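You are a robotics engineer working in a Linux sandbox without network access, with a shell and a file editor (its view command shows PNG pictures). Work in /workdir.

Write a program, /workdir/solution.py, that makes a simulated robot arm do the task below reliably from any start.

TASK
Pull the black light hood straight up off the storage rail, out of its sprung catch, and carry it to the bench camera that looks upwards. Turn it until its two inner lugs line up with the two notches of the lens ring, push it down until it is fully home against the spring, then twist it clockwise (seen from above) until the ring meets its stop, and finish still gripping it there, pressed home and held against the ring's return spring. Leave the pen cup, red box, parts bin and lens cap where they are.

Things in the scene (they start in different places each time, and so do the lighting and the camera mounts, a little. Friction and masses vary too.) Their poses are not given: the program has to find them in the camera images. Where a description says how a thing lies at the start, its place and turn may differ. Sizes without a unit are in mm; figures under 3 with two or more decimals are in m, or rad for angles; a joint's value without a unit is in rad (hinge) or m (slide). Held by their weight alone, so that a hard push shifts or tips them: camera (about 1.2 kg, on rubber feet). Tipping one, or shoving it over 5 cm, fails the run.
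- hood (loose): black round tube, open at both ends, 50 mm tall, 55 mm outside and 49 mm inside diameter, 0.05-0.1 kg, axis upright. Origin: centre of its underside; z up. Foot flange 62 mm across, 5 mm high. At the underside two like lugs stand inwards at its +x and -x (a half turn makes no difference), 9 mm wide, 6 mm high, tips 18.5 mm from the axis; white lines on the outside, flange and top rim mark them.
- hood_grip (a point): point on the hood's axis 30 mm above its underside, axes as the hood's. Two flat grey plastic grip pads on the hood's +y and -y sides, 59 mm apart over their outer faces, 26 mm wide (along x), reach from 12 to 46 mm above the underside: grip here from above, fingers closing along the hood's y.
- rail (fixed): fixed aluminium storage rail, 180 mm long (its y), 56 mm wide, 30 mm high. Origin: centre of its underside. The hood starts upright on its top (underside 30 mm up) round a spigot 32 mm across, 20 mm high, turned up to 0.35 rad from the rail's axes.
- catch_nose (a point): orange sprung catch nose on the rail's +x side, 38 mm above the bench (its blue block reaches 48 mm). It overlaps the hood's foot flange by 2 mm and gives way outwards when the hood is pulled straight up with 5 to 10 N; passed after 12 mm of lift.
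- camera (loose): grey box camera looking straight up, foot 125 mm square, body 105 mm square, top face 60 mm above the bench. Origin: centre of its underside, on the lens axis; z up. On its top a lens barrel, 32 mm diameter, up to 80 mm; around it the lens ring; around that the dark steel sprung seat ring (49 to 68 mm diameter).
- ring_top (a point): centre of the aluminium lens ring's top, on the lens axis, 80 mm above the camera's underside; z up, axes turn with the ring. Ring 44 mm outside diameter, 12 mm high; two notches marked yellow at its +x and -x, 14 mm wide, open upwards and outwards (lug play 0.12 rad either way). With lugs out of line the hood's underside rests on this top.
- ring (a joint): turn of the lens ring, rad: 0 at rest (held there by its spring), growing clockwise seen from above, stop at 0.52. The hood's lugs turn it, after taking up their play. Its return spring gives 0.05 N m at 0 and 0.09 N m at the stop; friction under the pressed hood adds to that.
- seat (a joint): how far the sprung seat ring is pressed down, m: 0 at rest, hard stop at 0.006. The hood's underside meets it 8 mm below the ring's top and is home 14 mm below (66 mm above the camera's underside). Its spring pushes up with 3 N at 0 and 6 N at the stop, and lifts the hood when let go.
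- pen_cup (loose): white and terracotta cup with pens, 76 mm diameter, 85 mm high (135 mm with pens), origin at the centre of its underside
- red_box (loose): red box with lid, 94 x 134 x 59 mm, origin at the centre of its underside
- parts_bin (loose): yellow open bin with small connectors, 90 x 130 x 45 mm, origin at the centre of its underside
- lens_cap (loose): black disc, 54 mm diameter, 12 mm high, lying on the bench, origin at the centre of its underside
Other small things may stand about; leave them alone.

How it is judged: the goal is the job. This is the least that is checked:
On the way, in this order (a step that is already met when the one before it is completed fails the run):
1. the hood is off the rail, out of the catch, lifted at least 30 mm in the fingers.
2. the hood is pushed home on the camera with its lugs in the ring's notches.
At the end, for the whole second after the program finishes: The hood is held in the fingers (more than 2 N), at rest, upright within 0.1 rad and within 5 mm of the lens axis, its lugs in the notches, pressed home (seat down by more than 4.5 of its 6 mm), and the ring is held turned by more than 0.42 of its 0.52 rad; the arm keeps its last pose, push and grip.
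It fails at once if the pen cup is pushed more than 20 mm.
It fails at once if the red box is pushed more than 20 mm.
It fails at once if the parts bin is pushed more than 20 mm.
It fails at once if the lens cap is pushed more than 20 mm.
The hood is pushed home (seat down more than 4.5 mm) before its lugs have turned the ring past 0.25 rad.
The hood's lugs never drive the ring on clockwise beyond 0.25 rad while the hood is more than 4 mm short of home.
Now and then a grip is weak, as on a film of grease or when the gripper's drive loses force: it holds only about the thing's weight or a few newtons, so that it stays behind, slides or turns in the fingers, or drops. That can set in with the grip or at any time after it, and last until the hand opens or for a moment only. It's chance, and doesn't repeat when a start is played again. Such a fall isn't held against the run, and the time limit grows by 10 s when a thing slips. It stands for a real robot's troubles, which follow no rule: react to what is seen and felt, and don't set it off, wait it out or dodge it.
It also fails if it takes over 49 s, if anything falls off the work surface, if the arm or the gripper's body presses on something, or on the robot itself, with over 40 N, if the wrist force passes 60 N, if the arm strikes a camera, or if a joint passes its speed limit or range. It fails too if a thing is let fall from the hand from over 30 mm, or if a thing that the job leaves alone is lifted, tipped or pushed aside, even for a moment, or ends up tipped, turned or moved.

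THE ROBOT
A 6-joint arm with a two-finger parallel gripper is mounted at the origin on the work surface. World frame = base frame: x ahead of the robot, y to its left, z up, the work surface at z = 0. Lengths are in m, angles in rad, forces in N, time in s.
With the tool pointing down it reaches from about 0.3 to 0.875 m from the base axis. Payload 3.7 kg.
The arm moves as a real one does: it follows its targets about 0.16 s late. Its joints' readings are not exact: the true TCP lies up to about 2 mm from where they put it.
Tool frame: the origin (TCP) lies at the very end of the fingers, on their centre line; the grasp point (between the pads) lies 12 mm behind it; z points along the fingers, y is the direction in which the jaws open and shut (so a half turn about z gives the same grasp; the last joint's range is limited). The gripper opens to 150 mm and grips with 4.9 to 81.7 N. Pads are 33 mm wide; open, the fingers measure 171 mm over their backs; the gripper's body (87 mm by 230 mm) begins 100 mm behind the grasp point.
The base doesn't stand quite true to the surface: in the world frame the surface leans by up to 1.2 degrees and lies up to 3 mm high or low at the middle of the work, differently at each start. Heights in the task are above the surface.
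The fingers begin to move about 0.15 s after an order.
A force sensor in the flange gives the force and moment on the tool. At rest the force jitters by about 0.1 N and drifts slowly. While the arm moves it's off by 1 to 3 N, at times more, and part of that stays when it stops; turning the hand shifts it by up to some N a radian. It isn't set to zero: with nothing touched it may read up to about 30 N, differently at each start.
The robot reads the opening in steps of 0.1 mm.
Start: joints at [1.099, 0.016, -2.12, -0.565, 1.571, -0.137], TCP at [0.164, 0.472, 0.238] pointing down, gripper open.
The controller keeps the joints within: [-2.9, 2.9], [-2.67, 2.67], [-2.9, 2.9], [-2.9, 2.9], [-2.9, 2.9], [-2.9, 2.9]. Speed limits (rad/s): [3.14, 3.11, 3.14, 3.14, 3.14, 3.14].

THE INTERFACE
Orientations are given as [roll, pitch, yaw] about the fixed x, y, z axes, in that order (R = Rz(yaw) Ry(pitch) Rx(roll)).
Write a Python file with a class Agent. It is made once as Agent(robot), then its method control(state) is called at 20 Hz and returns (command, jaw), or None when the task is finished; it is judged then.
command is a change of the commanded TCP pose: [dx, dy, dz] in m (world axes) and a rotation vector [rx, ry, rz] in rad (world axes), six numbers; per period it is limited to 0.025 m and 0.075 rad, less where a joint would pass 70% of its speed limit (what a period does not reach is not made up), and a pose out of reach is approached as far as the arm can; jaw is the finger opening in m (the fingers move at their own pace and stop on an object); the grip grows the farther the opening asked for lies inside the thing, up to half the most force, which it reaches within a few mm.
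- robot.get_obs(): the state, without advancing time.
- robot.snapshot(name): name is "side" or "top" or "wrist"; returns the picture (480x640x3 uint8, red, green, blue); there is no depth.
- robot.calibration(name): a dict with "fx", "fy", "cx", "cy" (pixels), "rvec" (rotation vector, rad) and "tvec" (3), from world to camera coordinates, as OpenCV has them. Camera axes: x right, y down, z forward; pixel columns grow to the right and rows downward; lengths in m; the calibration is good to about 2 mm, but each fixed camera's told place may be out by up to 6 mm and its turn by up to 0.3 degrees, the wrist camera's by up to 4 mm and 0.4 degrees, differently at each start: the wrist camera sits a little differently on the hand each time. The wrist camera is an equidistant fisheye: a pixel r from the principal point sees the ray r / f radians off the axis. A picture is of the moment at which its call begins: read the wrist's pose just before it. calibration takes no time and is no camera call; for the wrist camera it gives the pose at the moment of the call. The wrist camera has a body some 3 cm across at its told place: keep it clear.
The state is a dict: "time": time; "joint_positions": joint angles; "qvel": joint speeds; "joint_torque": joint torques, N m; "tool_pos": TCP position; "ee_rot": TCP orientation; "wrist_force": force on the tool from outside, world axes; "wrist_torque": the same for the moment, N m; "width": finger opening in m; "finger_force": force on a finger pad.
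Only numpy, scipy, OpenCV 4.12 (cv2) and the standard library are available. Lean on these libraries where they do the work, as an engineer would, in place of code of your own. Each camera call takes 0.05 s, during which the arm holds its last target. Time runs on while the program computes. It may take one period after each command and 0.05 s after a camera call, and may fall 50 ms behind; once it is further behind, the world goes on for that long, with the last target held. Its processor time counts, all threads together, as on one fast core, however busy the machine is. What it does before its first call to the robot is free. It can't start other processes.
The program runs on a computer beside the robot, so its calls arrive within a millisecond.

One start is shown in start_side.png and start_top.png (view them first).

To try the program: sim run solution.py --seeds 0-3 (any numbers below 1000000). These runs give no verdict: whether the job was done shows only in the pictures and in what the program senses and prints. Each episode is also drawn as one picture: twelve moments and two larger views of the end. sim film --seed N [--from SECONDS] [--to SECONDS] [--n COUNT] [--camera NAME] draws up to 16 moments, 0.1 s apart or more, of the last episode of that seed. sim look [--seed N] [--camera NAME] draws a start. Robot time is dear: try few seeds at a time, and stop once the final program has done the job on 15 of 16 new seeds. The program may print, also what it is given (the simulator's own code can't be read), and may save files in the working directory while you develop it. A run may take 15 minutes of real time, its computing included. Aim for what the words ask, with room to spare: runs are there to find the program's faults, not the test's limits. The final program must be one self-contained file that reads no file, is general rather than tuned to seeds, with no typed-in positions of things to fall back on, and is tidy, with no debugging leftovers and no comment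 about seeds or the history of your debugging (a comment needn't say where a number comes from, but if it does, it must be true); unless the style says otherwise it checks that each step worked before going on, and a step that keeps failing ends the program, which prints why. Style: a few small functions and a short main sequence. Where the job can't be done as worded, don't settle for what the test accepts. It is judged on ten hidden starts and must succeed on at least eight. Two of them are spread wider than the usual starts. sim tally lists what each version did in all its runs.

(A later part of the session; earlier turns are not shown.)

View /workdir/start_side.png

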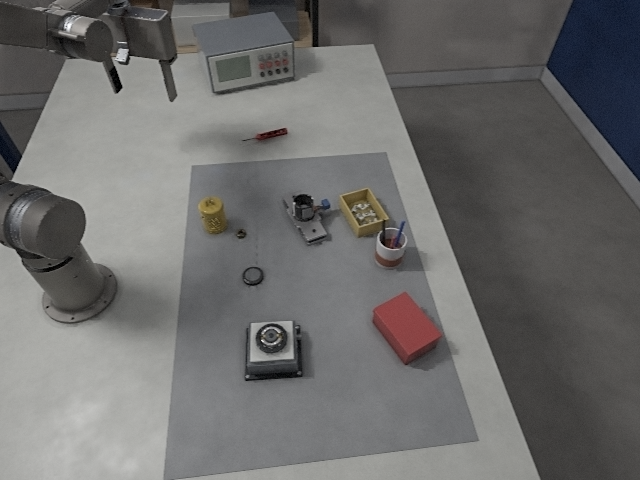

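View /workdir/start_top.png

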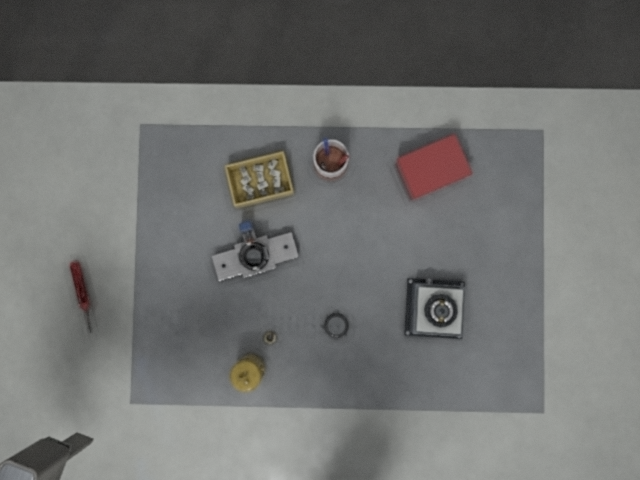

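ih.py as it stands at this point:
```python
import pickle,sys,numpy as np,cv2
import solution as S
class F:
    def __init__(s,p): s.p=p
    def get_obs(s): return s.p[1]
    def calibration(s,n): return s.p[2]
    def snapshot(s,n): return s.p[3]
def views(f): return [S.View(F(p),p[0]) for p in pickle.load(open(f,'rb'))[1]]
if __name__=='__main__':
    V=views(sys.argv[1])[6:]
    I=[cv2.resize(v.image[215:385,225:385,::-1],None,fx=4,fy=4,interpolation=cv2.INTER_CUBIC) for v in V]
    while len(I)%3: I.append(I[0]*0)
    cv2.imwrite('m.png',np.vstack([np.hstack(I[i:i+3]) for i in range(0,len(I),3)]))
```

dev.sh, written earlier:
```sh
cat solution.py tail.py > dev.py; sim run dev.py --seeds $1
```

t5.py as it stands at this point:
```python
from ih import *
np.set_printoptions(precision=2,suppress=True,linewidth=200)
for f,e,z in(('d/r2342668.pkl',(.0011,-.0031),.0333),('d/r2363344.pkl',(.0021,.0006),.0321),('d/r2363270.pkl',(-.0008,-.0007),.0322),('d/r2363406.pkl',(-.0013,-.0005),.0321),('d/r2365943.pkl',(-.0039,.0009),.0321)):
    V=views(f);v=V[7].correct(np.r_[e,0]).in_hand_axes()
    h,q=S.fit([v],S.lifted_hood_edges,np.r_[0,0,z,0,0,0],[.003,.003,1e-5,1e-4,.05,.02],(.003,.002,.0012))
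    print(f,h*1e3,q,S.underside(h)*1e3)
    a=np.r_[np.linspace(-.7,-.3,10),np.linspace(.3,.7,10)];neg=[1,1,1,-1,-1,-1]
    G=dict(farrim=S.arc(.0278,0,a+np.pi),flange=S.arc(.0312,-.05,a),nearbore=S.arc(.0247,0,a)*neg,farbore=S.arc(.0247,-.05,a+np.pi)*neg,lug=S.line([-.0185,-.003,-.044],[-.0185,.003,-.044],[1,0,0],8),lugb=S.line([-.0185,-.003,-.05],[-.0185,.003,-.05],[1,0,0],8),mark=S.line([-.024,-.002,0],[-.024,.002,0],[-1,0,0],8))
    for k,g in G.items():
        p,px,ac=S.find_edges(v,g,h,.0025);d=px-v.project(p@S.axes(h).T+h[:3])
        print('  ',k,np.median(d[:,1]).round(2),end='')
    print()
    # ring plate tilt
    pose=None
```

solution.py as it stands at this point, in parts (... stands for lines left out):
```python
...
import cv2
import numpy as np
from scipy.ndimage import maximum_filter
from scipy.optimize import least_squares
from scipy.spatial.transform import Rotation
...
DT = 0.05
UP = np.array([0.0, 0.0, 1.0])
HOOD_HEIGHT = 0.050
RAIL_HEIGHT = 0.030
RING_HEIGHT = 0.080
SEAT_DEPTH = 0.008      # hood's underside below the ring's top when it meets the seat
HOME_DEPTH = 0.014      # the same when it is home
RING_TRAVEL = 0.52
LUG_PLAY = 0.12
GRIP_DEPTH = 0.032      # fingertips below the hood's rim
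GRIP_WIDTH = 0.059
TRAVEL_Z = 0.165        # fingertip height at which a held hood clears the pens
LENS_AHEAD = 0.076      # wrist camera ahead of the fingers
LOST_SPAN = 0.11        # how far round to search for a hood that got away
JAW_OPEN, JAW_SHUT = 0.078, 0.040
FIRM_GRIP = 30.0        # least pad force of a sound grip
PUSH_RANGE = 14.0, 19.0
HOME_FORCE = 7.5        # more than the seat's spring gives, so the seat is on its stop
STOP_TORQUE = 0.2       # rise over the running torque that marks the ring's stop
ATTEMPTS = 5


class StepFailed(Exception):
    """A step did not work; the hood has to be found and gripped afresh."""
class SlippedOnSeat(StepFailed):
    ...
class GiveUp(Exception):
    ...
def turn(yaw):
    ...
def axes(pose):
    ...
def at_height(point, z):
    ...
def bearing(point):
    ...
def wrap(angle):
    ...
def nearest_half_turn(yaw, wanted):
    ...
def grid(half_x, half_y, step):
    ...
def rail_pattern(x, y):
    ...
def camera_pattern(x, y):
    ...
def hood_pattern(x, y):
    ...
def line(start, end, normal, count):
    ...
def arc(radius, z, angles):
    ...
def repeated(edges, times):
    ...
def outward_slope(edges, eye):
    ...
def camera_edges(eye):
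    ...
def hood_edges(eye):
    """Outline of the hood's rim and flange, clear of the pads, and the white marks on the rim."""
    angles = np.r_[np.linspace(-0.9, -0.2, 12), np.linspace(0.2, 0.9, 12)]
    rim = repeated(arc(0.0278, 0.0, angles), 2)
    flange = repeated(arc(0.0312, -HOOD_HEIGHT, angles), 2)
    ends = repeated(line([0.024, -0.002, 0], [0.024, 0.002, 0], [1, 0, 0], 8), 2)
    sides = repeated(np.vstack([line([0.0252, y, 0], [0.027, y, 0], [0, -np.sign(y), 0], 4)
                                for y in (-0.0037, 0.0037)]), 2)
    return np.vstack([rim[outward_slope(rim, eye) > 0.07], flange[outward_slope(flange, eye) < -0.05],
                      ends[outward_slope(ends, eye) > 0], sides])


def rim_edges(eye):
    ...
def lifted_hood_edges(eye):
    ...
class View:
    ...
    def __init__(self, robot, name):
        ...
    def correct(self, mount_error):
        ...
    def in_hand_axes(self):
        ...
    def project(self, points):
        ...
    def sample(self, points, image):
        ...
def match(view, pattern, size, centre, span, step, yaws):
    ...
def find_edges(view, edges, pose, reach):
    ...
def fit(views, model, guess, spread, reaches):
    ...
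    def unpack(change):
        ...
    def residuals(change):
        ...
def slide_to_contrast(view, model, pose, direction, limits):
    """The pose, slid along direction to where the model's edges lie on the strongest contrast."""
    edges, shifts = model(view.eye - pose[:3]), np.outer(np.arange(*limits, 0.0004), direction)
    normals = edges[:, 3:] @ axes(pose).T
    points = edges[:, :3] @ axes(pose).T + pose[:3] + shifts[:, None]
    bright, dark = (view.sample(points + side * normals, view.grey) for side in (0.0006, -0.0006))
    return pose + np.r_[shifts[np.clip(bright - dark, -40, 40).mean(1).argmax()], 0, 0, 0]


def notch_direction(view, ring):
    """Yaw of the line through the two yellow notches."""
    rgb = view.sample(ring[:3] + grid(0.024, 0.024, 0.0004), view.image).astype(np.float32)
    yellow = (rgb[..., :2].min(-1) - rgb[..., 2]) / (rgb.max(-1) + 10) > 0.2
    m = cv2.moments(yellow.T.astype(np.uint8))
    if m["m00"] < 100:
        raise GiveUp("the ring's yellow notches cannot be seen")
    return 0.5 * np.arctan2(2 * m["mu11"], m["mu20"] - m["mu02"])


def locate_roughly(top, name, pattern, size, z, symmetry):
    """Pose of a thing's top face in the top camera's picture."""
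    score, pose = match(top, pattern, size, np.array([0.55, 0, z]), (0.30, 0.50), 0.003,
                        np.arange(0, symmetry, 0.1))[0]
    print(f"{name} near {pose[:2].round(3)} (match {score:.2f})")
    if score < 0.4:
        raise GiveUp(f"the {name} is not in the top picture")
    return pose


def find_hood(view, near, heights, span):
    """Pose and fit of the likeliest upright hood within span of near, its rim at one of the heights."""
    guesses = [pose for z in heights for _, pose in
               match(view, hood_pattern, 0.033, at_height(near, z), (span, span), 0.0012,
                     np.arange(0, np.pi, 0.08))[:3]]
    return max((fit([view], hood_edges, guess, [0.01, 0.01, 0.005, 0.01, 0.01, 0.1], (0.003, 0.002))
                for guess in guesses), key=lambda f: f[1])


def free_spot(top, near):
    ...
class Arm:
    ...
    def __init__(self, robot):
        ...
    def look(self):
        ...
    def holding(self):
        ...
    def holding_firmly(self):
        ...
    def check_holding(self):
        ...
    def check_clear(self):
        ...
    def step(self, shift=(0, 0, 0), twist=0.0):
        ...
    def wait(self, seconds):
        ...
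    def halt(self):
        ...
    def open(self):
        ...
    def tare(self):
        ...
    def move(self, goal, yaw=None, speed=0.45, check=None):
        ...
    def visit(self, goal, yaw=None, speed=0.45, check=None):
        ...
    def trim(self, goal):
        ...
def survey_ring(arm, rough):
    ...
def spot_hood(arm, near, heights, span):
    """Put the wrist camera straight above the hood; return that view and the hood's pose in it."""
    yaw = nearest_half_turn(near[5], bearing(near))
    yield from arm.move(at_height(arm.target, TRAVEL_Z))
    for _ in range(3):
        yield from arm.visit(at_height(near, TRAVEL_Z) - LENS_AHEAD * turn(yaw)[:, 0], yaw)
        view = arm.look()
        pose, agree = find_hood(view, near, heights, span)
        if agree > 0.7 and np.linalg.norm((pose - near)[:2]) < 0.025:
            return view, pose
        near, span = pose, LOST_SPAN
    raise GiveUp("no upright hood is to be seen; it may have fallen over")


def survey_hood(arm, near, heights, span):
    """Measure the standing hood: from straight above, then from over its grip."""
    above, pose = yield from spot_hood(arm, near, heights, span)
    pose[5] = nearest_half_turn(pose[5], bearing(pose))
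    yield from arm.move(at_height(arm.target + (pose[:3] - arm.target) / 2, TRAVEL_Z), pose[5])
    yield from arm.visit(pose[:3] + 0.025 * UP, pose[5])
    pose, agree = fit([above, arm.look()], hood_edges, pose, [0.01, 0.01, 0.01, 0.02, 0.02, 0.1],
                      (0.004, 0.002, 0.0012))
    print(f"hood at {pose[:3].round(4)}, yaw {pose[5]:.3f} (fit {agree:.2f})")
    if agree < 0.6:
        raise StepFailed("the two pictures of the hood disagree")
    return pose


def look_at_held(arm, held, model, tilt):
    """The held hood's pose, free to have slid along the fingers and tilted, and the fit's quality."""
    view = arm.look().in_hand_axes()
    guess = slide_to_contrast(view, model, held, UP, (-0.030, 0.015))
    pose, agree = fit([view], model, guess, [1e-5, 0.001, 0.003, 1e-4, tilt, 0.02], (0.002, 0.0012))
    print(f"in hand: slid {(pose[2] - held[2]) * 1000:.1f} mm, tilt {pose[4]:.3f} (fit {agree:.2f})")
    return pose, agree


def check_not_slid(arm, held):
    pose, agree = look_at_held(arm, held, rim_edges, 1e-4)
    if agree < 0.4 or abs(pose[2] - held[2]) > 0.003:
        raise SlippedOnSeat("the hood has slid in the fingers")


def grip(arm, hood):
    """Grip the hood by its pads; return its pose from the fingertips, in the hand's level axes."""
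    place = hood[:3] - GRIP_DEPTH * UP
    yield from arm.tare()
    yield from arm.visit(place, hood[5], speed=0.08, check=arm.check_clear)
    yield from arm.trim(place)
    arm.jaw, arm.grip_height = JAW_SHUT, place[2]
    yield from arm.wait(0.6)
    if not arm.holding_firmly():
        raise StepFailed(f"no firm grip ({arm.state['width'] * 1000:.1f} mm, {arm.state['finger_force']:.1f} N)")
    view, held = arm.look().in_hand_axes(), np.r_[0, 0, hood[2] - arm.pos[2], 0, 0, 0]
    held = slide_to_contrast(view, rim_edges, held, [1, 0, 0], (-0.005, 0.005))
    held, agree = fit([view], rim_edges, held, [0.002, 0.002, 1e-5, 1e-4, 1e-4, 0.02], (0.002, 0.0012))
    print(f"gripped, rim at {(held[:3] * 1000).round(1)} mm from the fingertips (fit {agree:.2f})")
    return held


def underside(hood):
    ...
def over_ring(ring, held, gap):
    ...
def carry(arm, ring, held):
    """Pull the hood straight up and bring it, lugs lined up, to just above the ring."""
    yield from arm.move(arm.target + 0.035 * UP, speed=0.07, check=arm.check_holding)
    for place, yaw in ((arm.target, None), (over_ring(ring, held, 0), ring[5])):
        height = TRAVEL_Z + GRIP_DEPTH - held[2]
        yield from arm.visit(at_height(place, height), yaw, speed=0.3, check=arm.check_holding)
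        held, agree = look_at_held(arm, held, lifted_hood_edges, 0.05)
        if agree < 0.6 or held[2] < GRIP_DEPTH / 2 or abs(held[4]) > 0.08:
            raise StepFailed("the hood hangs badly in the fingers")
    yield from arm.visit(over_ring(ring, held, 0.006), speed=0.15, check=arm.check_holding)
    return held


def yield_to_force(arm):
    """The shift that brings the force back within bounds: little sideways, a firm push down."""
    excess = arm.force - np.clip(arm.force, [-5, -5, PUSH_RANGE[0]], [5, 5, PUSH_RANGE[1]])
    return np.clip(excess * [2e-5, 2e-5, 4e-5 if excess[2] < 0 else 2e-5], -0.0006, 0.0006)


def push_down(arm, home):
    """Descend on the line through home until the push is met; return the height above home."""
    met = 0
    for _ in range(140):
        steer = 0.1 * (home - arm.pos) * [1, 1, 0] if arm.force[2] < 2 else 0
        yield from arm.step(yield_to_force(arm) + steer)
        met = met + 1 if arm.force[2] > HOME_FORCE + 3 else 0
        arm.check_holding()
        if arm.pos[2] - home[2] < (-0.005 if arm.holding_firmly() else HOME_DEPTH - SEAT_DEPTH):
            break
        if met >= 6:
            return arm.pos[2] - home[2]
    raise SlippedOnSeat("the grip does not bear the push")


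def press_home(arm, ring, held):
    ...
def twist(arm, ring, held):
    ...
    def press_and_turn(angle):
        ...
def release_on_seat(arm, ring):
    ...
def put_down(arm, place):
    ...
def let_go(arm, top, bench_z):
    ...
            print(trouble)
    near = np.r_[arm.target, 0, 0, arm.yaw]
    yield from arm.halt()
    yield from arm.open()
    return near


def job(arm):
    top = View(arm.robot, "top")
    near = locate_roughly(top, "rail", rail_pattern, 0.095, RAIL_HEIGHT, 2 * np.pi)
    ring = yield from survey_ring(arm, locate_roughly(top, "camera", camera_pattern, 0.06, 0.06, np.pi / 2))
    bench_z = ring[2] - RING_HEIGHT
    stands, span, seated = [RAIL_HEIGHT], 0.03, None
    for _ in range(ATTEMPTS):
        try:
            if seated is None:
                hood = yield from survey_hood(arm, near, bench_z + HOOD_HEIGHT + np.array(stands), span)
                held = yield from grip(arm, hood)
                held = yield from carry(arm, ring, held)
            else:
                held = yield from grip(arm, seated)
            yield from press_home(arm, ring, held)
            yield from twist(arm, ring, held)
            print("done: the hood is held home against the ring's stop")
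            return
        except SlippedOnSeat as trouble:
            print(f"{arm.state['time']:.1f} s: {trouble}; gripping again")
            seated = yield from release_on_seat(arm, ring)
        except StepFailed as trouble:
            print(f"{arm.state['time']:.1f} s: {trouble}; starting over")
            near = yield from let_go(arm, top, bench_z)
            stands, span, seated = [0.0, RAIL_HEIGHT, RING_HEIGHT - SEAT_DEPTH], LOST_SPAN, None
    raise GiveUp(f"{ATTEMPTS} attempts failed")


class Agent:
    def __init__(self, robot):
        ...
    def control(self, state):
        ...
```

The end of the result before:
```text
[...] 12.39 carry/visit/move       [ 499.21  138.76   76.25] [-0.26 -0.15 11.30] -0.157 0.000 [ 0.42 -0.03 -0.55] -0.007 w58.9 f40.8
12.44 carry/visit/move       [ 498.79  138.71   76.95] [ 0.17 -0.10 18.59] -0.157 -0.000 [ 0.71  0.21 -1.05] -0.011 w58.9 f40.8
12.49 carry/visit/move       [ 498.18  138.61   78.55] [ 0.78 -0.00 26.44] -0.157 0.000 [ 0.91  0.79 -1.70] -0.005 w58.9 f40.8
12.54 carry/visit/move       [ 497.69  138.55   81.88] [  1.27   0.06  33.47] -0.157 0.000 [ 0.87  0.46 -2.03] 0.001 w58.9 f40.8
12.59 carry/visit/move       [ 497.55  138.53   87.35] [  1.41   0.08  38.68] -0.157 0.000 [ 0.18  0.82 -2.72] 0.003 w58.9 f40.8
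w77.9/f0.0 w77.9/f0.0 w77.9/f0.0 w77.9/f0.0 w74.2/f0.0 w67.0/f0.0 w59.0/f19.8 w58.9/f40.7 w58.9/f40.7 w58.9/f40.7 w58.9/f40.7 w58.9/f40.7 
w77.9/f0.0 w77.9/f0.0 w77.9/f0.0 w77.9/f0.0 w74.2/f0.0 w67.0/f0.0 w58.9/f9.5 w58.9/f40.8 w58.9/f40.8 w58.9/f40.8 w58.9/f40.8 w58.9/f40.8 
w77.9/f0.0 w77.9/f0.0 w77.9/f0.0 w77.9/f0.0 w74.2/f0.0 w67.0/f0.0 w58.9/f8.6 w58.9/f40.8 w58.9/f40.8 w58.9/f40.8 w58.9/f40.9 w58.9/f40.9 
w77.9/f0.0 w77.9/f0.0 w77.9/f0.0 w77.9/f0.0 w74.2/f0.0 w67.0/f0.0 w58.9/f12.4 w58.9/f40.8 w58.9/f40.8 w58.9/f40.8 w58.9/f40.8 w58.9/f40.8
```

```bash
cd /workdir; python3 - <<'E'
s=open('solution.py').read()
def rep(a,b):
    global s
    assert s.count(a)==1,a
    s=s.replace(a,b)
a=s.index('    arm.jaw, arm.grip_height = JAW_SHUT');b=s.index('    view, held = arm.look().in_hand_axes(), np.r_')
s=s[:a]+"    yield from close_firmly(arm)\n"+s[b:]
rep('''def grip(arm''','''def close_firmly(arm):
    """Close on the pads; if the grip feels weak, open and close again."""
    arm.grip_height = arm.pos[2]
    for _ in range(3):
        arm.jaw = JAW_SHUT
        yield from arm.wait(0.6)
        if arm.holding_firmly():
            return
        print(f"no firm grip: {arm.state['width'] * 1000:.1f} mm, {arm.state['finger_force']:.1f} N")
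        yield from arm.open()
    raise StepFailed("the fingers get no firm grip")


def grip(arm''')
rep('''from the fingertips (fit {agree:.2f})")
''','''from the fingertips (fit {agree:.2f})")
    if agree < 0.4:
        raise StepFailed("the hood is not seen between the fingers")
''')
rep('''HOME_FORCE = 7.5 ''','''HOME_FORCE = 7.5''' +" ")
rep('''def push_down(arm, home):
    """Descend on the line through home until the push is met; return the height above home."""''','''def push_down(arm, home):
    """Descend on the line through home until the push is met; return the height above home.

    A weakened grip goes only as far as the seat, where the hood can be let go and gripped again.
    """''')
rep('''def job(arm):
''','''def job(arm):
    """Survey, grip, carry, press and twist; after a slip, get hold of the hood again and go on."""
''')
open('solution.py','w').write(s)
E
sed -n 1,52p solution.py; sim run solution.py --seeds 300-305 | grep -v -E "near|drawn"
```

```text
"""Move the light hood from its storage rail to the bench camera, press it home and twist it.

The top camera finds things roughly, the wrist camera exactly (edges of a model are fitted to its
pictures), and the wrist force guides all contact. Steps that move the arm are generators which
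yield one command per control period. A pose is [x, y, z, roll, pitch, yaw]; the hood's is that of
the centre of its top rim, the bench camera's that of the centre of the lens ring's top.
"""
import cv2
import numpy as np
from scipy.ndimage import maximum_filter
from scipy.optimize import least_squares
from scipy.spatial.transform import Rotation

cv2.setNumThreads(1)

DT = 0.05
UP = np.array([0.0, 0.0, 1.0])
HOOD_HEIGHT = 0.050
RAIL_HEIGHT = 0.030
RING_HEIGHT = 0.080
SEAT_DEPTH = 0.008      # hood's underside below the ring's top when it meets the seat
HOME_DEPTH = 0.014      # the same when it is home
RING_TRAVEL = 0.52
LUG_PLAY = 0.12
GRIP_DEPTH = 0.032      # fingertips below the hood's rim
GRIP_WIDTH = 0.059
TRAVEL_Z = 0.165        # fingertip height at which a held hood clears the pens
LENS_AHEAD = 0.076      # wrist camera ahead of the fingers
LOST_SPAN = 0.11        # how far round to search for a hood that got away
JAW_OPEN, JAW_SHUT = 0.078, 0.040
FIRM_GRIP = 30.0        # least pad force of a sound grip
PUSH_RANGE = 14.0, 19.0
HOME_FORCE = 7.5        # more than the seat's spring gives, so the seat is on its stop
STOP_TORQUE = 0.2       # rise over the running torque that marks the ring's stop
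ATTEMPTS = 5


class StepFailed(Exception):
    """A step did not work; the hood has to be found and gripped afresh."""


class SlippedOnSeat(StepFailed):
    """The grip gave way with the hood already over the lens ring."""


class GiveUp(Exception):
    """The job cannot be finished."""


# ---------------------------------------------------------------- geometry

def turn(yaw):
seed 300: ran (25.88 s, 0.33 s of it while the program computed)
  peaks (forces smoothed over 0.04 s; joint_speed as a share of its limit): {'wrist_N': 22.29, 'joint_speed': 0.39}
  printed:
    ring at [0.4121 0.2137 0.0771], yaw 0.323 (fit 0.98); wrist camera off by [0.0003 0.0026]
    hood at [ 0.6058 -0.241   0.0763], yaw -0.013 (fit 0.94)
    gripped, rim at [-0.4  0.8 32.1] mm from the fingertips (fit 1.00)
    in hand: slid -0.5 mm, tilt 0.010 (fit 1.00)
    in hand: slid 0.2 mm, tilt 0.010 (fit 0.97)
    pushing with 21.1 N, -0.3 mm above the expected home
    in hand: slid 0.1 mm, tilt 0.010 (fit 1.00)
    turned 0.677 rad; torque 0.49 N m (0.24 before the stop), push 17.8 N
    in hand: slid 0.5 mm, tilt 0.010 (fit 0.98)
    done: the hood is held home against the ring's stop
seed 301: ran (26.53 s, 0.33 s of it while the program computed)
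  peaks (forces smoothed over 0.04 s; joint_speed as a share of its limit): {'wrist_N': 14.92, 'joint_speed': 0.42}
  printed:
    ring at [0.4138 0.2841 0.0774], yaw 2.379 (fit 0.97); wrist camera off by [ 0.0006 -0.0016]
    hood at [ 0.6157 -0.2826  0.0732], yaw 0.857 (fit 0.98)
    gripped, rim at [-0.7 -0.6 32.1] mm from the fingertips (fit 1.00)
    in hand: slid -0.5 mm, tilt 0.024 (fit 0.92)
    in hand: slid 0.1 mm, tilt 0.026 (fit 0.82)
    pushing with 14.9 N, 0.3 mm above the expected home
    in hand: slid 0.4 mm, tilt 0.026 (fit 0.98)
    turned 0.635 rad; torque 0.36 N m (0.14 before the stop), push 14.9 N
    in hand: slid 0.1 mm, tilt 0.026 (fit 1.00)
    done: the hood is held home against the ring's stop
seed 302: ran (40.03 s, 0.48 s of it while the program computed)
  peaks (forces smoothed over 0.04 s; joint_speed as a share of its limit): {'wrist_N': 23.24, 'joint_speed': 0.43}
  printed:
    ring at [0.4244 0.3309 0.076 ], yaw 0.326 (fit 0.97); wrist camera off by [0.0028 0.0005]
    hood at [ 0.4968 -0.2038  0.067 ], yaw -0.065 (fit 0.84)
    gripped, rim at [-5.2  1.  32. ] mm from the fingertips (fit 0.92)
    in hand: slid -6.6 mm, tilt 0.029 (fit 0.55)
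    13.6 s: the hood hangs badly in the fingers; starting over
    hood at [ 0.3727 -0.3236  0.037 ], yaw -0.065 (fit 0.75)
    gripped, rim at [-1.9  1.  32.1] mm from the fingertips (fit 0.71)
    in hand: slid 5.4 mm, tilt -0.001 (fit 0.99)
    in hand: slid -0.5 mm, tilt 0.009 (fit 0.96)
    pushing with 20.6 N, -1.3 mm above the expected home
    in hand: slid 0.2 mm, tilt 0.009 (fit 1.00)
    turned 0.661 rad; torque 0.45 N m (0.20 before the stop), push 17.8 N
    in hand: slid 0.2 mm, tilt 0.009 (fit 1.00)
    done: the hood is held home against the ring's stop
seed 303: ran (25.99 s, 0.34 s of it while the program computed)
  peaks (forces smoothed over 0.04 s; joint_speed as a share of its limit): {'wrist_N': 22.91, 'joint_speed': 0.37}
  printed:
    ring at [0.4791 0.3199 0.0754], yaw 0.540 (fit 0.93); wrist camera off by [-0.0034  0.002 ]
    hood at [ 0.5814 -0.1855  0.0768], yaw 0.023 (fit 0.96)
    gripped, rim at [-0.7  0.4 32.1] mm from the fingertips (fit 0.94)
    in hand: slid -0.6 mm, tilt 0.018 (fit 0.95)
    in hand: slid 0.1 mm, tilt 0.027 (fit 0.81)
    pushing with 19.6 N, -0.7 mm above the expected home
    in hand: slid 0.3 mm, tilt 0.027 (fit 0.98)
    turned 0.662 rad; torque 0.50 N m (0.25 before the stop), push 18.6 N
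    in hand: slid 0.1 mm, tilt 0.027 (fit 1.00)
    done: the hood is held home against the ring's stop
seed 304: ran (26.22 s, 0.27 s of it while the program computed)
  peaks (forces smoothed over 0.04 s; joint_speed as a share of its limit): {'wrist_N': 25.49, 'joint_speed': 0.37}
  printed:
    ring at [ 0.5176 -0.2291  0.0745], yaw -0.787 (fit 0.96); wrist camera off by [-0.0038 -0.0018]
    hood at [0.3911 0.1721 0.0795], yaw 0.045 (fit 0.93)
    gripped, rim at [-0.6  0.4 32.1] mm from the fingertips (fit 0.98)
    in hand: slid -0.7 mm, tilt 0.024 (fit 0.99)
    in hand: slid 0.1 mm, tilt 0.026 (fit 0.96)
    pushing with 18.7 N, -1.4 mm above the expected home
    in hand: slid 0.2 mm, tilt 0.026 (fit 1.00)
    turned 0.665 rad; torque 0.45 N m (0.20 before the stop), push 18.2 N
    in hand: slid 0.1 mm, tilt 0.026 (fit 0.98)
    done: the hood is held home against the ring's stop
seed 305: ran (25.25 s, 0.3 s of it while the program computed)
  peaks (forces smoothed over 0.04 s; joint_speed as a share of its limit): {'wrist_N': 23.45, 'joint_speed': 0.37}
  printed:
    ring at [0.5615 0.1368 0.0753], yaw 0.031 (fit 0.98); wrist camera off by [-0.0011  0.0008]
    hood at [ 0.5114 -0.1419  0.0701], yaw -0.099 (fit 0.97)
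    gripped, rim at [-0.4 -0.4 32.1] mm from the fingertips (fit 1.00)
    in hand: slid -0.8 mm, tilt 0.023 (fit 0.89)
    in hand: slid 0.3 mm, tilt 0.023 (fit 0.89)
    pushing with 20.1 N, -0.8 mm above the expected home
    in hand: slid 0.1 mm, tilt 0.023 (fit 0.98)
    turned 0.666 rad; torque 0.51 N m (0.25 before the stop), push 17.4 N
    in hand: slid -0.1 mm, tilt 0.023 (fit 0.98)
    done: the hood is held home against the ring's stop
6 run
```

```bash
cd /workdir; sh dev.sh 302 | tee o.txt; f=$(ls -t d/r*|head -1); python3 - $f <<'E'
from ih import *
V=views(sys.argv[1])[4:]
I=[]
for v in V[:9]:
    r=(slice(60,230) if v.tcp[2]>.16 and len(I) in(0,4) else slice(200,370))
    I.append(cv2.resize(v.image[r,225:395,::-1],None,fx=3.5,fy=3.5,interpolation=cv2.INTER_CUBIC))
while len(I)%3: I.append(I[0]*0)
cv2.imwrite('m.png',np.vstack([np.hstack(I[i:i+3]) for i in range(0,len(I),3)]))
E
```

View /workdir/m.png

```text
seed 302: stopped at 49.00 s: out of time (49.0 s, 0.62 s of it while the program computed)
  peaks (forces smoothed over 0.04 s; joint_speed as a share of its limit): {'wrist_N': 18.77, 'joint_speed': 0.43}
  printed:
    rail near [ 0.505 -0.21 ] (match 0.72)
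    camera near [0.43  0.327] (match 0.79)
    ring at [0.4244 0.3309 0.0759], yaw 0.329 (fit 0.96); wrist camera off by [0.0028 0.0005]
    hood at [ 0.4968 -0.2038  0.0671], yaw -0.067 (fit 0.86)
    gripped, rim at [-5.1  1.  32. ] mm from the fingertips (fit 0.92)
    in hand: slid 1.0 mm, tilt -0.036 (fit 0.58)
    13.6 s: the hood hangs badly in the fingers; starting over
    hood at [ 0.3724 -0.3232  0.037 ], yaw -0.076 (fit 0.79)
    gripped, rim at [-5.2  0.9 32.1] mm from the fingertips (fit 0.98)
    in hand: slid -6.3 mm, tilt 0.030 (fit 0.69)
    in hand: slid 5.5 mm, tilt 0.006 (fit 0.52)
    30.8 s: the hood hangs badly in the fingers; starting over
    hood at [0.5375 0.1625 0.0469], yaw 0.327 (fit 0.96)
    gripped, rim at [ 3.6  0.4 32.1] mm from the fingertips (fit 0.62)
    in hand: slid 4.6 mm, tilt 0.023 (fit 0.61)
    in hand: slid 0.3 mm, tilt 0.015 (fit 0.78)
    /workdir/d/r2430256.pkl
    /workdir/d/r2430294.pkl
    pushing with 15.8 N, 5.3 mm above the expected home
    in hand: slid 0.0 mm, tilt 0.015 (fit 0.83)
seed 302 drawn, picture: /workdir/pics/film_31_302.png
1 run
```

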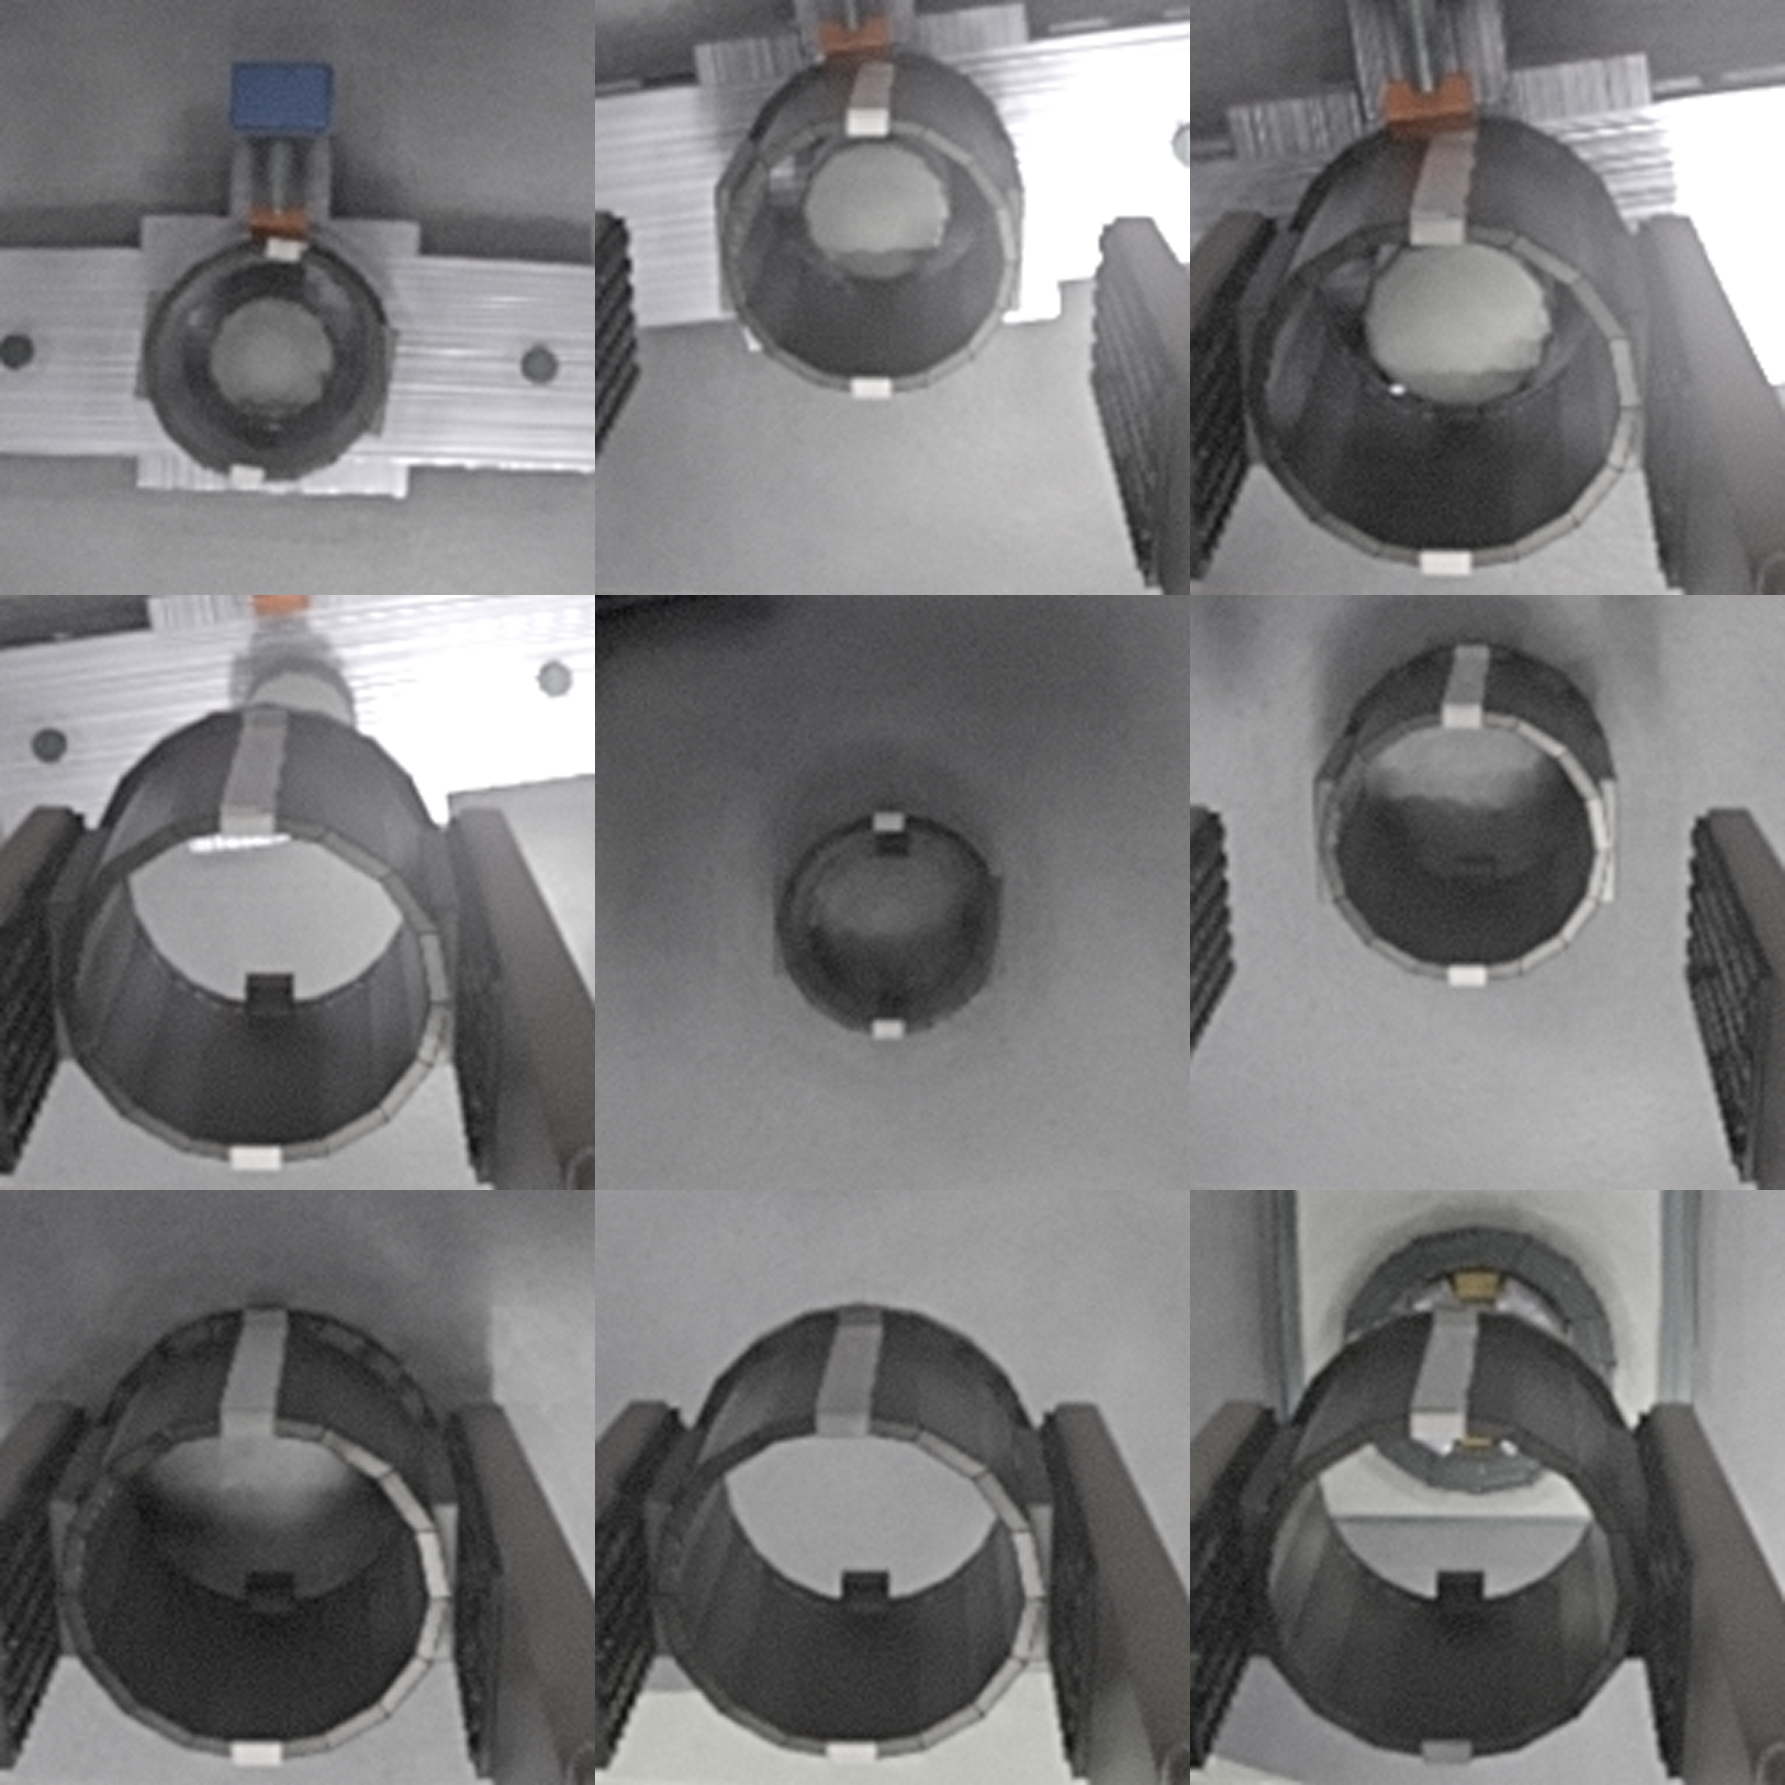

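```bash
cd /workdir; cp solution.py old.py; python3 - <<'E'
s=open('solution.py').read()
def rep(a,b):
    global s
    assert s.count(a)==1,a
    s=s.replace(a,b)
rep('''    """Outline of the hood's rim and flange, clear of the pads, and the white marks on the rim."""
''','''    """Outline of the hood's rim and flange, clear of the pads, and the white marks on the rim.

    Glare can make the rim's inner edge stronger than its outer one, so both are included.
    """
''')
rep("rim = repeated(arc(0.0278, 0.0, angles), 2)","rim = repeated(np.vstack([arc(0.0278, 0.0, angles), arc(0.0247, 0.0, angles[::2])]), 2)")
rep("ends = repeated(line([0.024, -0.002, 0], [0.024, 0.002, 0], [1, 0, 0], 8), 2)","""inner_ends = repeated(line([0.024, -0.002, 0], [0.024, 0.002, 0], [1, 0, 0], 8), 2)
    outer_ends = repeated(line([0.0282, -0.002, 0], [0.0282, 0.002, 0], [-1, 0, 0], 4), 2)""")
rep("ends[outward_slope(ends, eye) > 0], sides])","inner_ends[outward_slope(inner_ends, eye) > 0],\n                      outer_ends[outward_slope(outer_ends, eye) < 0], sides])")
rep("0.01, 0.01, 0.1], (0.003, 0.002))","0.01, 0.01, 0.1], (0.002, 0.0012))")
rep('''    pose, agree = fit([above, arm.look()], hood_edges, pose, [0.01, 0.01, 0.01, 0.02, 0.02, 0.1],
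                      (0.004, 0.002, 0.0012))
''','''    oblique, ray = arm.look(), above.eye - pose[:3]
    pose = slide_to_contrast(oblique, hood_edges, pose, ray / ray[2], (-0.015, 0.015))
    pose, agree = fit([above, oblique], hood_edges, pose, [0.01, 0.01, 0.01, 0.02, 0.02, 0.1], (0.0015, 0.0012))
''')
rep("model(view.eye - pose[:3]), np.outer","model((view.eye - pose[:3]) @ axes(pose)), np.outer")
rep("1e-4, 1e-4, 0.02], (0.002, 0.0012))","1e-4, 1e-4, 0.02], (0.0015, 0.0012))")
open('solution.py','w').write(s)
E
cat > t8.py <<'E'
from ih import *
import glob
np.set_printoptions(precision=1,suppress=True,linewidth=200,floatmode='fixed')
class A:
    def __init__(s,vs,e): s.vs=iter(vs);s.mount_error=e;s.target=np.zeros(3)
    def look(s): s.v=next(s.vs);return s.v.correct(s.mount_error)
    def move(s,*a,**k): return iter(())
    visit=move
def run(g):
    try:
        while 1: next(g)
    except StopIteration as e: return e.value
S.print=lambda *a:None
ofit=S.fit;last=[]
def fit(*a): r=ofit(*a);last.append(r[1]);return r
S.fit=fit
for f in sys.argv[1:] or sorted(glob.glob('d/r*.pkl')):
    if '2430256' in f: continue
    log,pics=pickle.load(open(f,'rb'));V=views(f);a=A(V[1:4],np.zeros(3))
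    ring=run(S.survey_ring(a,np.r_[V[1].tcp[:2],.06,0,0,0]));e=a.mount_error
    op=[p[1]['width']>.07 for p in pics]
    for i in range(4,len(V)-2):
        if not(op[i] and op[i+1] and not op[i+2]): continue
        ab=V[i].correct(e);near=np.r_[ab.eye[:2],0,0,0,0]
        hs=ring[2]+np.array([0.] if i==4 else [-.03,0,.042])
        p,q0=S.find_hood(ab,near,hs,.04)
        def spot(*a): return ab,p.copy(); yield
        S.spot_hood=spot
        try: h=run(S.survey_hood(A([V[i+1]],e),0,0,0))
        except S.StepFailed: print(f,i,'DISAGREE',last[-1]);continue
        q1=last[-1]
        v=V[i+2].correct(e);pred=(h[:3]-v.tcp)@v.hand;v.in_hand_axes()
        held=S.slide_to_contrast(v,S.rim_edges,np.r_[0,0,pred[2],0,0,0],[1,0,0],(-.007,.007))
        held,q2=S.fit([v],S.rim_edges,held,[0.002, 0.002, 1e-5, 1e-4, 1e-4, 0.02], (0.0015, 0.0012))
        out=f'{f[2:10]} {i:2d} z1-z {(p[2]-h[2])*1e3:5.1f} q {q0:.2f} {q1:.2f} pred{pred*1e3} dx{(held[0]-pred[0])*1e3:5.1f} {q2:.2f} |'
        for j in range(i+3,min(i+7,len(V))):
            if op[j]: break
            air=V[j].tcp[2]>.15
            n,q=S.look_at_held(A([V[j]],e),held,*((S.lifted_hood_edges,.05) if air else (S.rim_edges,1e-4)))
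            out+=f" {'A' if air else 'S'}{(n[2]-held[2])*1e3:5.1f} t{n[4]:.3f} {q:.2f}"
            if air: held=n
        print(out)
V=views('d/r2399344.pkl')
for v in V[8:]: print('cap',S.find_hood(v,v.eye,(.048,.078,.12),.11)[1])
E
python3 t8.py
```

```text
r2342668  4 z1-z  -1.3 q 0.82 0.89 pred[ 0.4  0.1 33.5] dx -0.8 1.00 | A -0.8 t0.030 0.95 A  0.3 t0.031 0.92 S  0.1 t0.031 1.00 S  0.0 t0.031 0.97
r2363270  4 z1-z  -1.6 q 0.84 0.85 pred[ 0.3  0.1 32.2] dx -0.4 0.88 | A -0.1 t-0.003 0.86 A -0.1 t0.004 0.78 S  0.3 t0.004 0.88 S  0.4 t0.004 0.98
r2363344  4 z1-z  -2.7 q 0.83 0.87 pred[ 0.1 -0.0 32.4] dx -0.6 1.00 | A -0.6 t0.021 0.87 A  0.1 t0.024 0.87 S -0.0 t0.024 0.98 S -0.1 t0.024 0.98
r2363406  4 z1-z  -1.3 q 0.82 0.86 pred[ 0.0 -0.0 32.6] dx -0.5 0.78 | A -1.1 t0.028 0.83 A  0.3 t0.029 0.79 S  0.5 t0.029 0.94 S  0.3 t0.029 0.98
r2365943  4 z1-z  -2.1 q 0.82 0.90 pred[ 0.1 -0.2 32.5] dx -0.5 0.94 | A -0.8 t0.026 0.83 A  0.7 t0.027 0.86 S -0.3 t0.027 0.94 S -4.2 t0.027 0.95
r2375447  4 z1-z  -0.2 q 0.83 0.85 pred[ 0.1 -0.2 32.4] dx -0.6 0.80 | A -0.8 t0.032 0.82 A  0.2 t0.027 0.90 S  0.2 t0.027 1.00 S -0.1 t0.027 0.83
r2375600  4 z1-z  -0.8 q 0.78 0.85 pred[-0.0 -0.0 32.3] dx -0.5 0.98 | A -0.8 t0.029 0.91 A -0.4 t0.032 0.83 S  0.4 t0.032 0.84 S  0.4 t0.032 0.89
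r2376670  4 z1-z  -0.9 q 0.80 0.85 pred[ 0.2  0.1 32.3] dx -0.4 0.89 | A -0.6 t0.019 0.80 A  0.2 t0.023 0.80 S  0.3 t0.023 0.95 S -2.9 t0.023 0.98
r2377124  4 z1-z  -2.0 q 0.82 0.88 pred[ 0.0 -0.2 32.4] dx -0.6 0.94 | A -1.1 t0.026 0.84 A  0.8 t0.026 0.94 S -3.1 t0.026 1.00 S -2.9 t0.026 1.00
r2379335  4 z1-z  -1.8 q 0.83 0.83 pred[ 0.2  0.1 33.0] dx -0.6 0.98 | A -0.7 t0.028 0.87
r2379335  8 z1-z  -1.9 q 0.86 0.88 pred[ 0.2  0.3 32.3] dx -0.8 0.98 | A -0.5 t0.026 0.97 A -0.3 t0.025 0.66 S -0.0 t0.025 0.77 S  0.3 t0.025 0.94
r2399344  4 z1-z  -2.0 q 0.86 0.93 pred[ 0.1 -0.0 32.2] dx -0.7 0.92 | A -0.5 t0.021 0.97
r2403177  4 z1-z  -0.6 q 0.77 0.83 pred[ 0.2  0.0 32.4] dx -0.3 0.97 | A-27.6 t-0.014 0.21
r2403177  8 z1-z  -0.4 q 0.76 0.86 pred[ 0.0  0.2 32.1] dx -0.7 0.95 | A  0.0 t0.001 0.92 A -0.2 t0.002 0.80 S  0.3 t0.002 0.86 S  0.5 t0.002 1.00
r2407010  4 z1-z  -2.9 q 0.80 0.84 pred[ 0.1  0.1 32.3] dx -1.2 1.00 | A -1.1 t0.026 0.90 A  0.4 t0.024 0.98 S -5.2 t0.024 1.00 S -2.9 t0.024 1.00
r2420016  4 z1-z  -0.7 q 0.79 0.86 pred[ 0.1  0.0 32.2] dx -0.4 0.77 | A  0.1 t0.009 0.85 A  0.1 t0.010 0.85 S  0.1 t0.010 0.94 S -0.0 t0.010 0.95
r2430294  4 z1-z  -3.0 q 0.84 0.89 pred[ 0.6 -0.7 40.8] dx  0.1 1.00 | A -0.1 t0.005 0.97
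r2430294  8 z1-z   1.2 q 0.88 0.94 pred[-0.4 -0.8 39.9] dx  0.3 0.98 | A -0.5 t0.011 0.90 A -0.5 t0.021 0.72
r2430294 13 z1-z  -2.3 q 0.74 0.91 pred[ 0.2  0.0 32.5] dx -0.3 0.66 | A -0.7 t0.005 0.89 A -0.8 t0.018 0.83
cap 0.3888888888888889
cap 0.4523809523809524
```

```bash
cd /workdir; python3 - <<'E'
s=open('solution.py').read()
def rep(a,b):
    global s
    assert s.count(a)==1,a
    s=s.replace(a,b)
rep("agree > 0.7 and","agree > 0.6 and")
rep("if agree < 0.6 or held[2]","if agree < 0.55 or held[2]")
a=s.index('def notch_direction');b=s.index('def locate_roughly')
s=s[:a]+'''def notch_direction(view, ring):
    """Yaw of the line from the lens axis through the yellow notches."""
    cells = grid(0.024, 0.024, 0.0004)
    rgb = view.sample(ring[:3] + cells, view.image).astype(np.float32)
    x, y, _ = cells[(rgb[..., :2].min(-1) - rgb[..., 2]) / (rgb.max(-1) + 10) > 0.2].T
    if len(x) < 100:
        raise GiveUp("the ring's yellow notches cannot be seen")
    return np.angle(np.sum((x + 1j * y) ** 2)) / 2


'''+s[b:]
rep('''    pose, agree = fit([above, oblique], hood_edges, pose, [0.01, 0.01, 0.01, 0.02, 0.02, 0.1], (0.0015, 0.0012))''','''    pose, agree = fit([above, oblique], hood_edges, pose, [0.01, 0.01, 0.01, 0.02, 0.02, 0.1],
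                      (0.0015, 0.0012))''')
open('solution.py','w').write(s)
E
cat > t9.py <<'E'
from ih import *
import glob
exec(open('t8.py').read().split("S.print")[0].split("import glob")[1])
S.print=lambda *a:None
on=S.notch_direction
def nd(v,p): r=on(v,p);print(f"{np.degrees((r-p[5]+np.pi/4)%(np.pi/2)-np.pi/4):.1f}",end=' ');return r
S.notch_direction=nd
for f in sorted(glob.glob('d/r*.pkl')):
    V=views(f);a=A(V[1:4],np.zeros(3));run(S.survey_ring(a,np.r_[V[1].tcp[:2],.06,0,0,0]))
print()
for f,e in(('d/r2363344.pkl',(.0021,.0006)),('d/r2363406.pkl',(-.0013,-.0005))):
  for t in(-.15,-.1,-.05,.07,.1,.15,.2):
    n,q=S.look_at_held(A([views(f)[7]],np.r_[e,0]),np.r_[-.0005,0,.032,0,t,0],S.lifted_hood_edges,.05);print(t,round(n[4],3),round(n[2]*1e3,1),round(q,2),end=' | ')
  print()
E
python3 t9.py; sim run solution.py --seeds 302 | grep -v near
```

```text
-0.4 0.0 -0.4 -0.5 -0.0 1.3 -0.3 -0.0 0.0 -1.4 0.6 0.2 0.6 0.2 -0.7 -0.7 
-0.15 -0.112 35.5 0.52 | -0.1 -0.111 35.5 0.51 | -0.05 0.021 31.9 0.87 | 0.07 0.028 31.8 0.82 | 0.1 0.045 31.5 0.75 | 0.15 0.122 30.1 0.62 | 0.2 0.217 28.4 0.68 | 
-0.15 -0.172 37.0 0.39 | -0.1 -0.07 34.0 0.4 | -0.05 0.028 31.5 0.83 | 0.07 0.028 31.5 0.83 | 0.1 0.074 30.9 0.63 | 0.15 0.17 29.1 0.55 | 0.2 0.214 28.4 0.53 | 
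seed 302: ran (25.92 s, 0.32 s of it while the program computed)
  peaks (forces smoothed over 0.04 s; joint_speed as a share of its limit): {'wrist_N': 22.37, 'joint_speed': 0.43}
  printed:
    ring at [0.4244 0.3309 0.0759], yaw 0.324 (fit 0.96); wrist camera off by [0.0028 0.0005]
    hood at [ 0.4973 -0.2044  0.0756], yaw -0.064 (fit 0.90)
    gripped, rim at [-0.2  0.4 32.1] mm from the fingertips (fit 1.00)
    in hand: slid -0.3 mm, tilt 0.005 (fit 0.98)
    in hand: slid -0.7 mm, tilt 0.014 (fit 0.81)
    pushing with 17.5 N, -0.2 mm above the expected home
    in hand: slid 0.3 mm, tilt 0.014 (fit 0.92)
    turned 0.662 rad; torque 0.44 N m (0.20 before the stop), push 17.4 N
    in hand: slid 0.2 mm, tilt 0.014 (fit 0.98)
    done: the hood is held home against the ring's stop
seed 302 drawn, picture: /workdir/pics/film_32_302.png
1 run
```

```bash
cd /workdir; python3 - <<'E'
s=open('solution.py').read()
def rep(a,b):
    global s
    assert s.count(a)==1,a
    s=s.replace(a,b)
a=s.index('def look_at_held');b=s.index('    print(f"in hand')
s=s[:a]+'''def look_at_held(arm, held, in_air):
    """The held hood's pose and the fit's quality; it may have slid and, in the air, tilted."""
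    view, fits = arm.look().in_hand_axes(), []
    model, tilts = (lifted_hood_edges, np.linspace(-0.21, 0.21, 7)) if in_air else (rim_edges, [0.0])
    spread = [1e-5, 0.001, 0.003, 1e-4, 0.05 if in_air else 1e-4, 0.02]
    for tilt in tilts:
        guess = slide_to_contrast(view, model, held + [0, 0, 0, 0, tilt, 0], UP, (-0.030, 0.015))
        fits.append(fit([view], model, guess, spread, (0.002, 0.0012)))
    pose, agree = max(fits, key=lambda f: f[1])
'''+s[b:]
rep("look_at_held(arm, held, rim_edges, 1e-4)","look_at_held(arm, held, in_air=False)")
rep("look_at_held(arm, held, lifted_hood_edges, 0.05)","look_at_held(arm, held, in_air=True)")
open('solution.py','w').write(s)
E
sed -i 's/\*((S.lifted_hood_edges,.05) if air else (S.rim_edges,1e-4))/air/' t8.py; sed -i 's/,S.lifted_hood_edges,.05)/,True)/' t9.py; python3 t8.py | cut -c1-12,62-; python3 t9.py
```

```text
r2342668  4 .8 1.00 | A -0.8 t0.030 0.95 A  0.3 t0.031 0.92 S  0.1 t0.031 1.00 S  0.0 t0.031 0.97
r2363270  4 .4 0.88 | A -0.1 t-0.003 0.86 A -0.1 t0.005 0.77 S  0.2 t0.005 0.89 S  0.4 t0.005 0.98
r2363344  4 .6 1.00 | A -0.6 t0.021 0.87 A  0.1 t0.024 0.87 S -0.0 t0.024 0.98 S -0.1 t0.024 0.98
r2363406  4 .5 0.78 | A -1.1 t0.028 0.83 A  0.3 t0.029 0.80 S  0.4 t0.029 0.92 S  0.4 t0.029 0.98
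r2365943  4 .5 0.94 | A -0.8 t0.026 0.83 A  0.7 t0.027 0.86 S -0.3 t0.027 0.94 S -4.2 t0.027 0.95
r2375447  4 .6 0.80 | A -0.8 t0.032 0.83 A  0.3 t0.027 0.93 S  0.1 t0.027 1.00 S -0.1 t0.027 0.83
r2375600  4 .5 0.98 | A -0.8 t0.029 0.91 A -0.4 t0.032 0.83 S  0.4 t0.032 0.84 S  0.4 t0.032 0.89
r2376670  4 .4 0.89 | A -0.6 t0.019 0.80 A  0.2 t0.023 0.80 S  0.3 t0.023 0.95 S -2.9 t0.023 0.98
r2377124  4 .6 0.94 | A -1.1 t0.026 0.89 A  0.7 t0.026 0.94 S -3.0 t0.026 1.00 S -2.9 t0.026 1.00
r2379335  4 .6 0.98 | A -0.7 t0.027 0.90
r2379335  8 .8 0.98 | A -0.5 t0.026 0.97 A -0.3 t0.025 0.66 S -0.0 t0.025 0.77 S  0.3 t0.025 0.94
r2399344  4 .7 0.92 | A -0.6 t0.022 0.98
r2403177  4 .3 0.97 | A-26.5 t-0.055 0.24
r2403177  8 .7 0.95 | A  0.1 t0.001 0.92 A -0.2 t0.003 0.79 S  0.3 t0.003 0.88 S  0.4 t0.003 1.00
r2407010  4 .2 1.00 | A -1.1 t0.026 0.90 A  0.5 t0.024 0.97 S -5.2 t0.024 1.00 S -2.9 t0.024 1.00
r2420016  4 .4 0.77 | A  0.1 t0.009 0.85 A  0.1 t0.010 0.85 S  0.1 t0.010 0.94 S -0.0 t0.010 0.95
r2430294  4 .1 1.00 | A -0.1 t0.005 0.97
r2430294  8 .3 0.98 | A -0.5 t0.011 0.90 A -0.5 t0.021 0.72
r2430294 13 .3 0.66 | A -0.6 t0.005 0.92 A -0.8 t0.017 0.85
cap 0.388888
cap 0.452380
-0.4 0.0 -0.4 -0.5 -0.0 1.3 -0.3 -0.0 0.0 -1.4 0.6 0.2 0.6 0.2 -0.7 -0.7 
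-0.15 0.022 31.9 0.92 | -0.1 0.022 31.9 0.88 | -0.05 0.021 32.0 0.88 | 0.07 0.021 31.9 0.88 | 0.1 0.022 31.9 0.87 | 0.15 0.022 31.9 0.88 | 0.2 0.022 31.9 0.92 | 
-0.15 0.028 31.5 0.83 | -0.1 0.027 31.6 0.83 | -0.05 0.028 31.5 0.83 | 0.07 0.028 31.5 0.83 | 0.1 0.028 31.6 0.83 | 0.15 0.027 31.6 0.83 | 0.2 0.028 31.5 0.83 |
```

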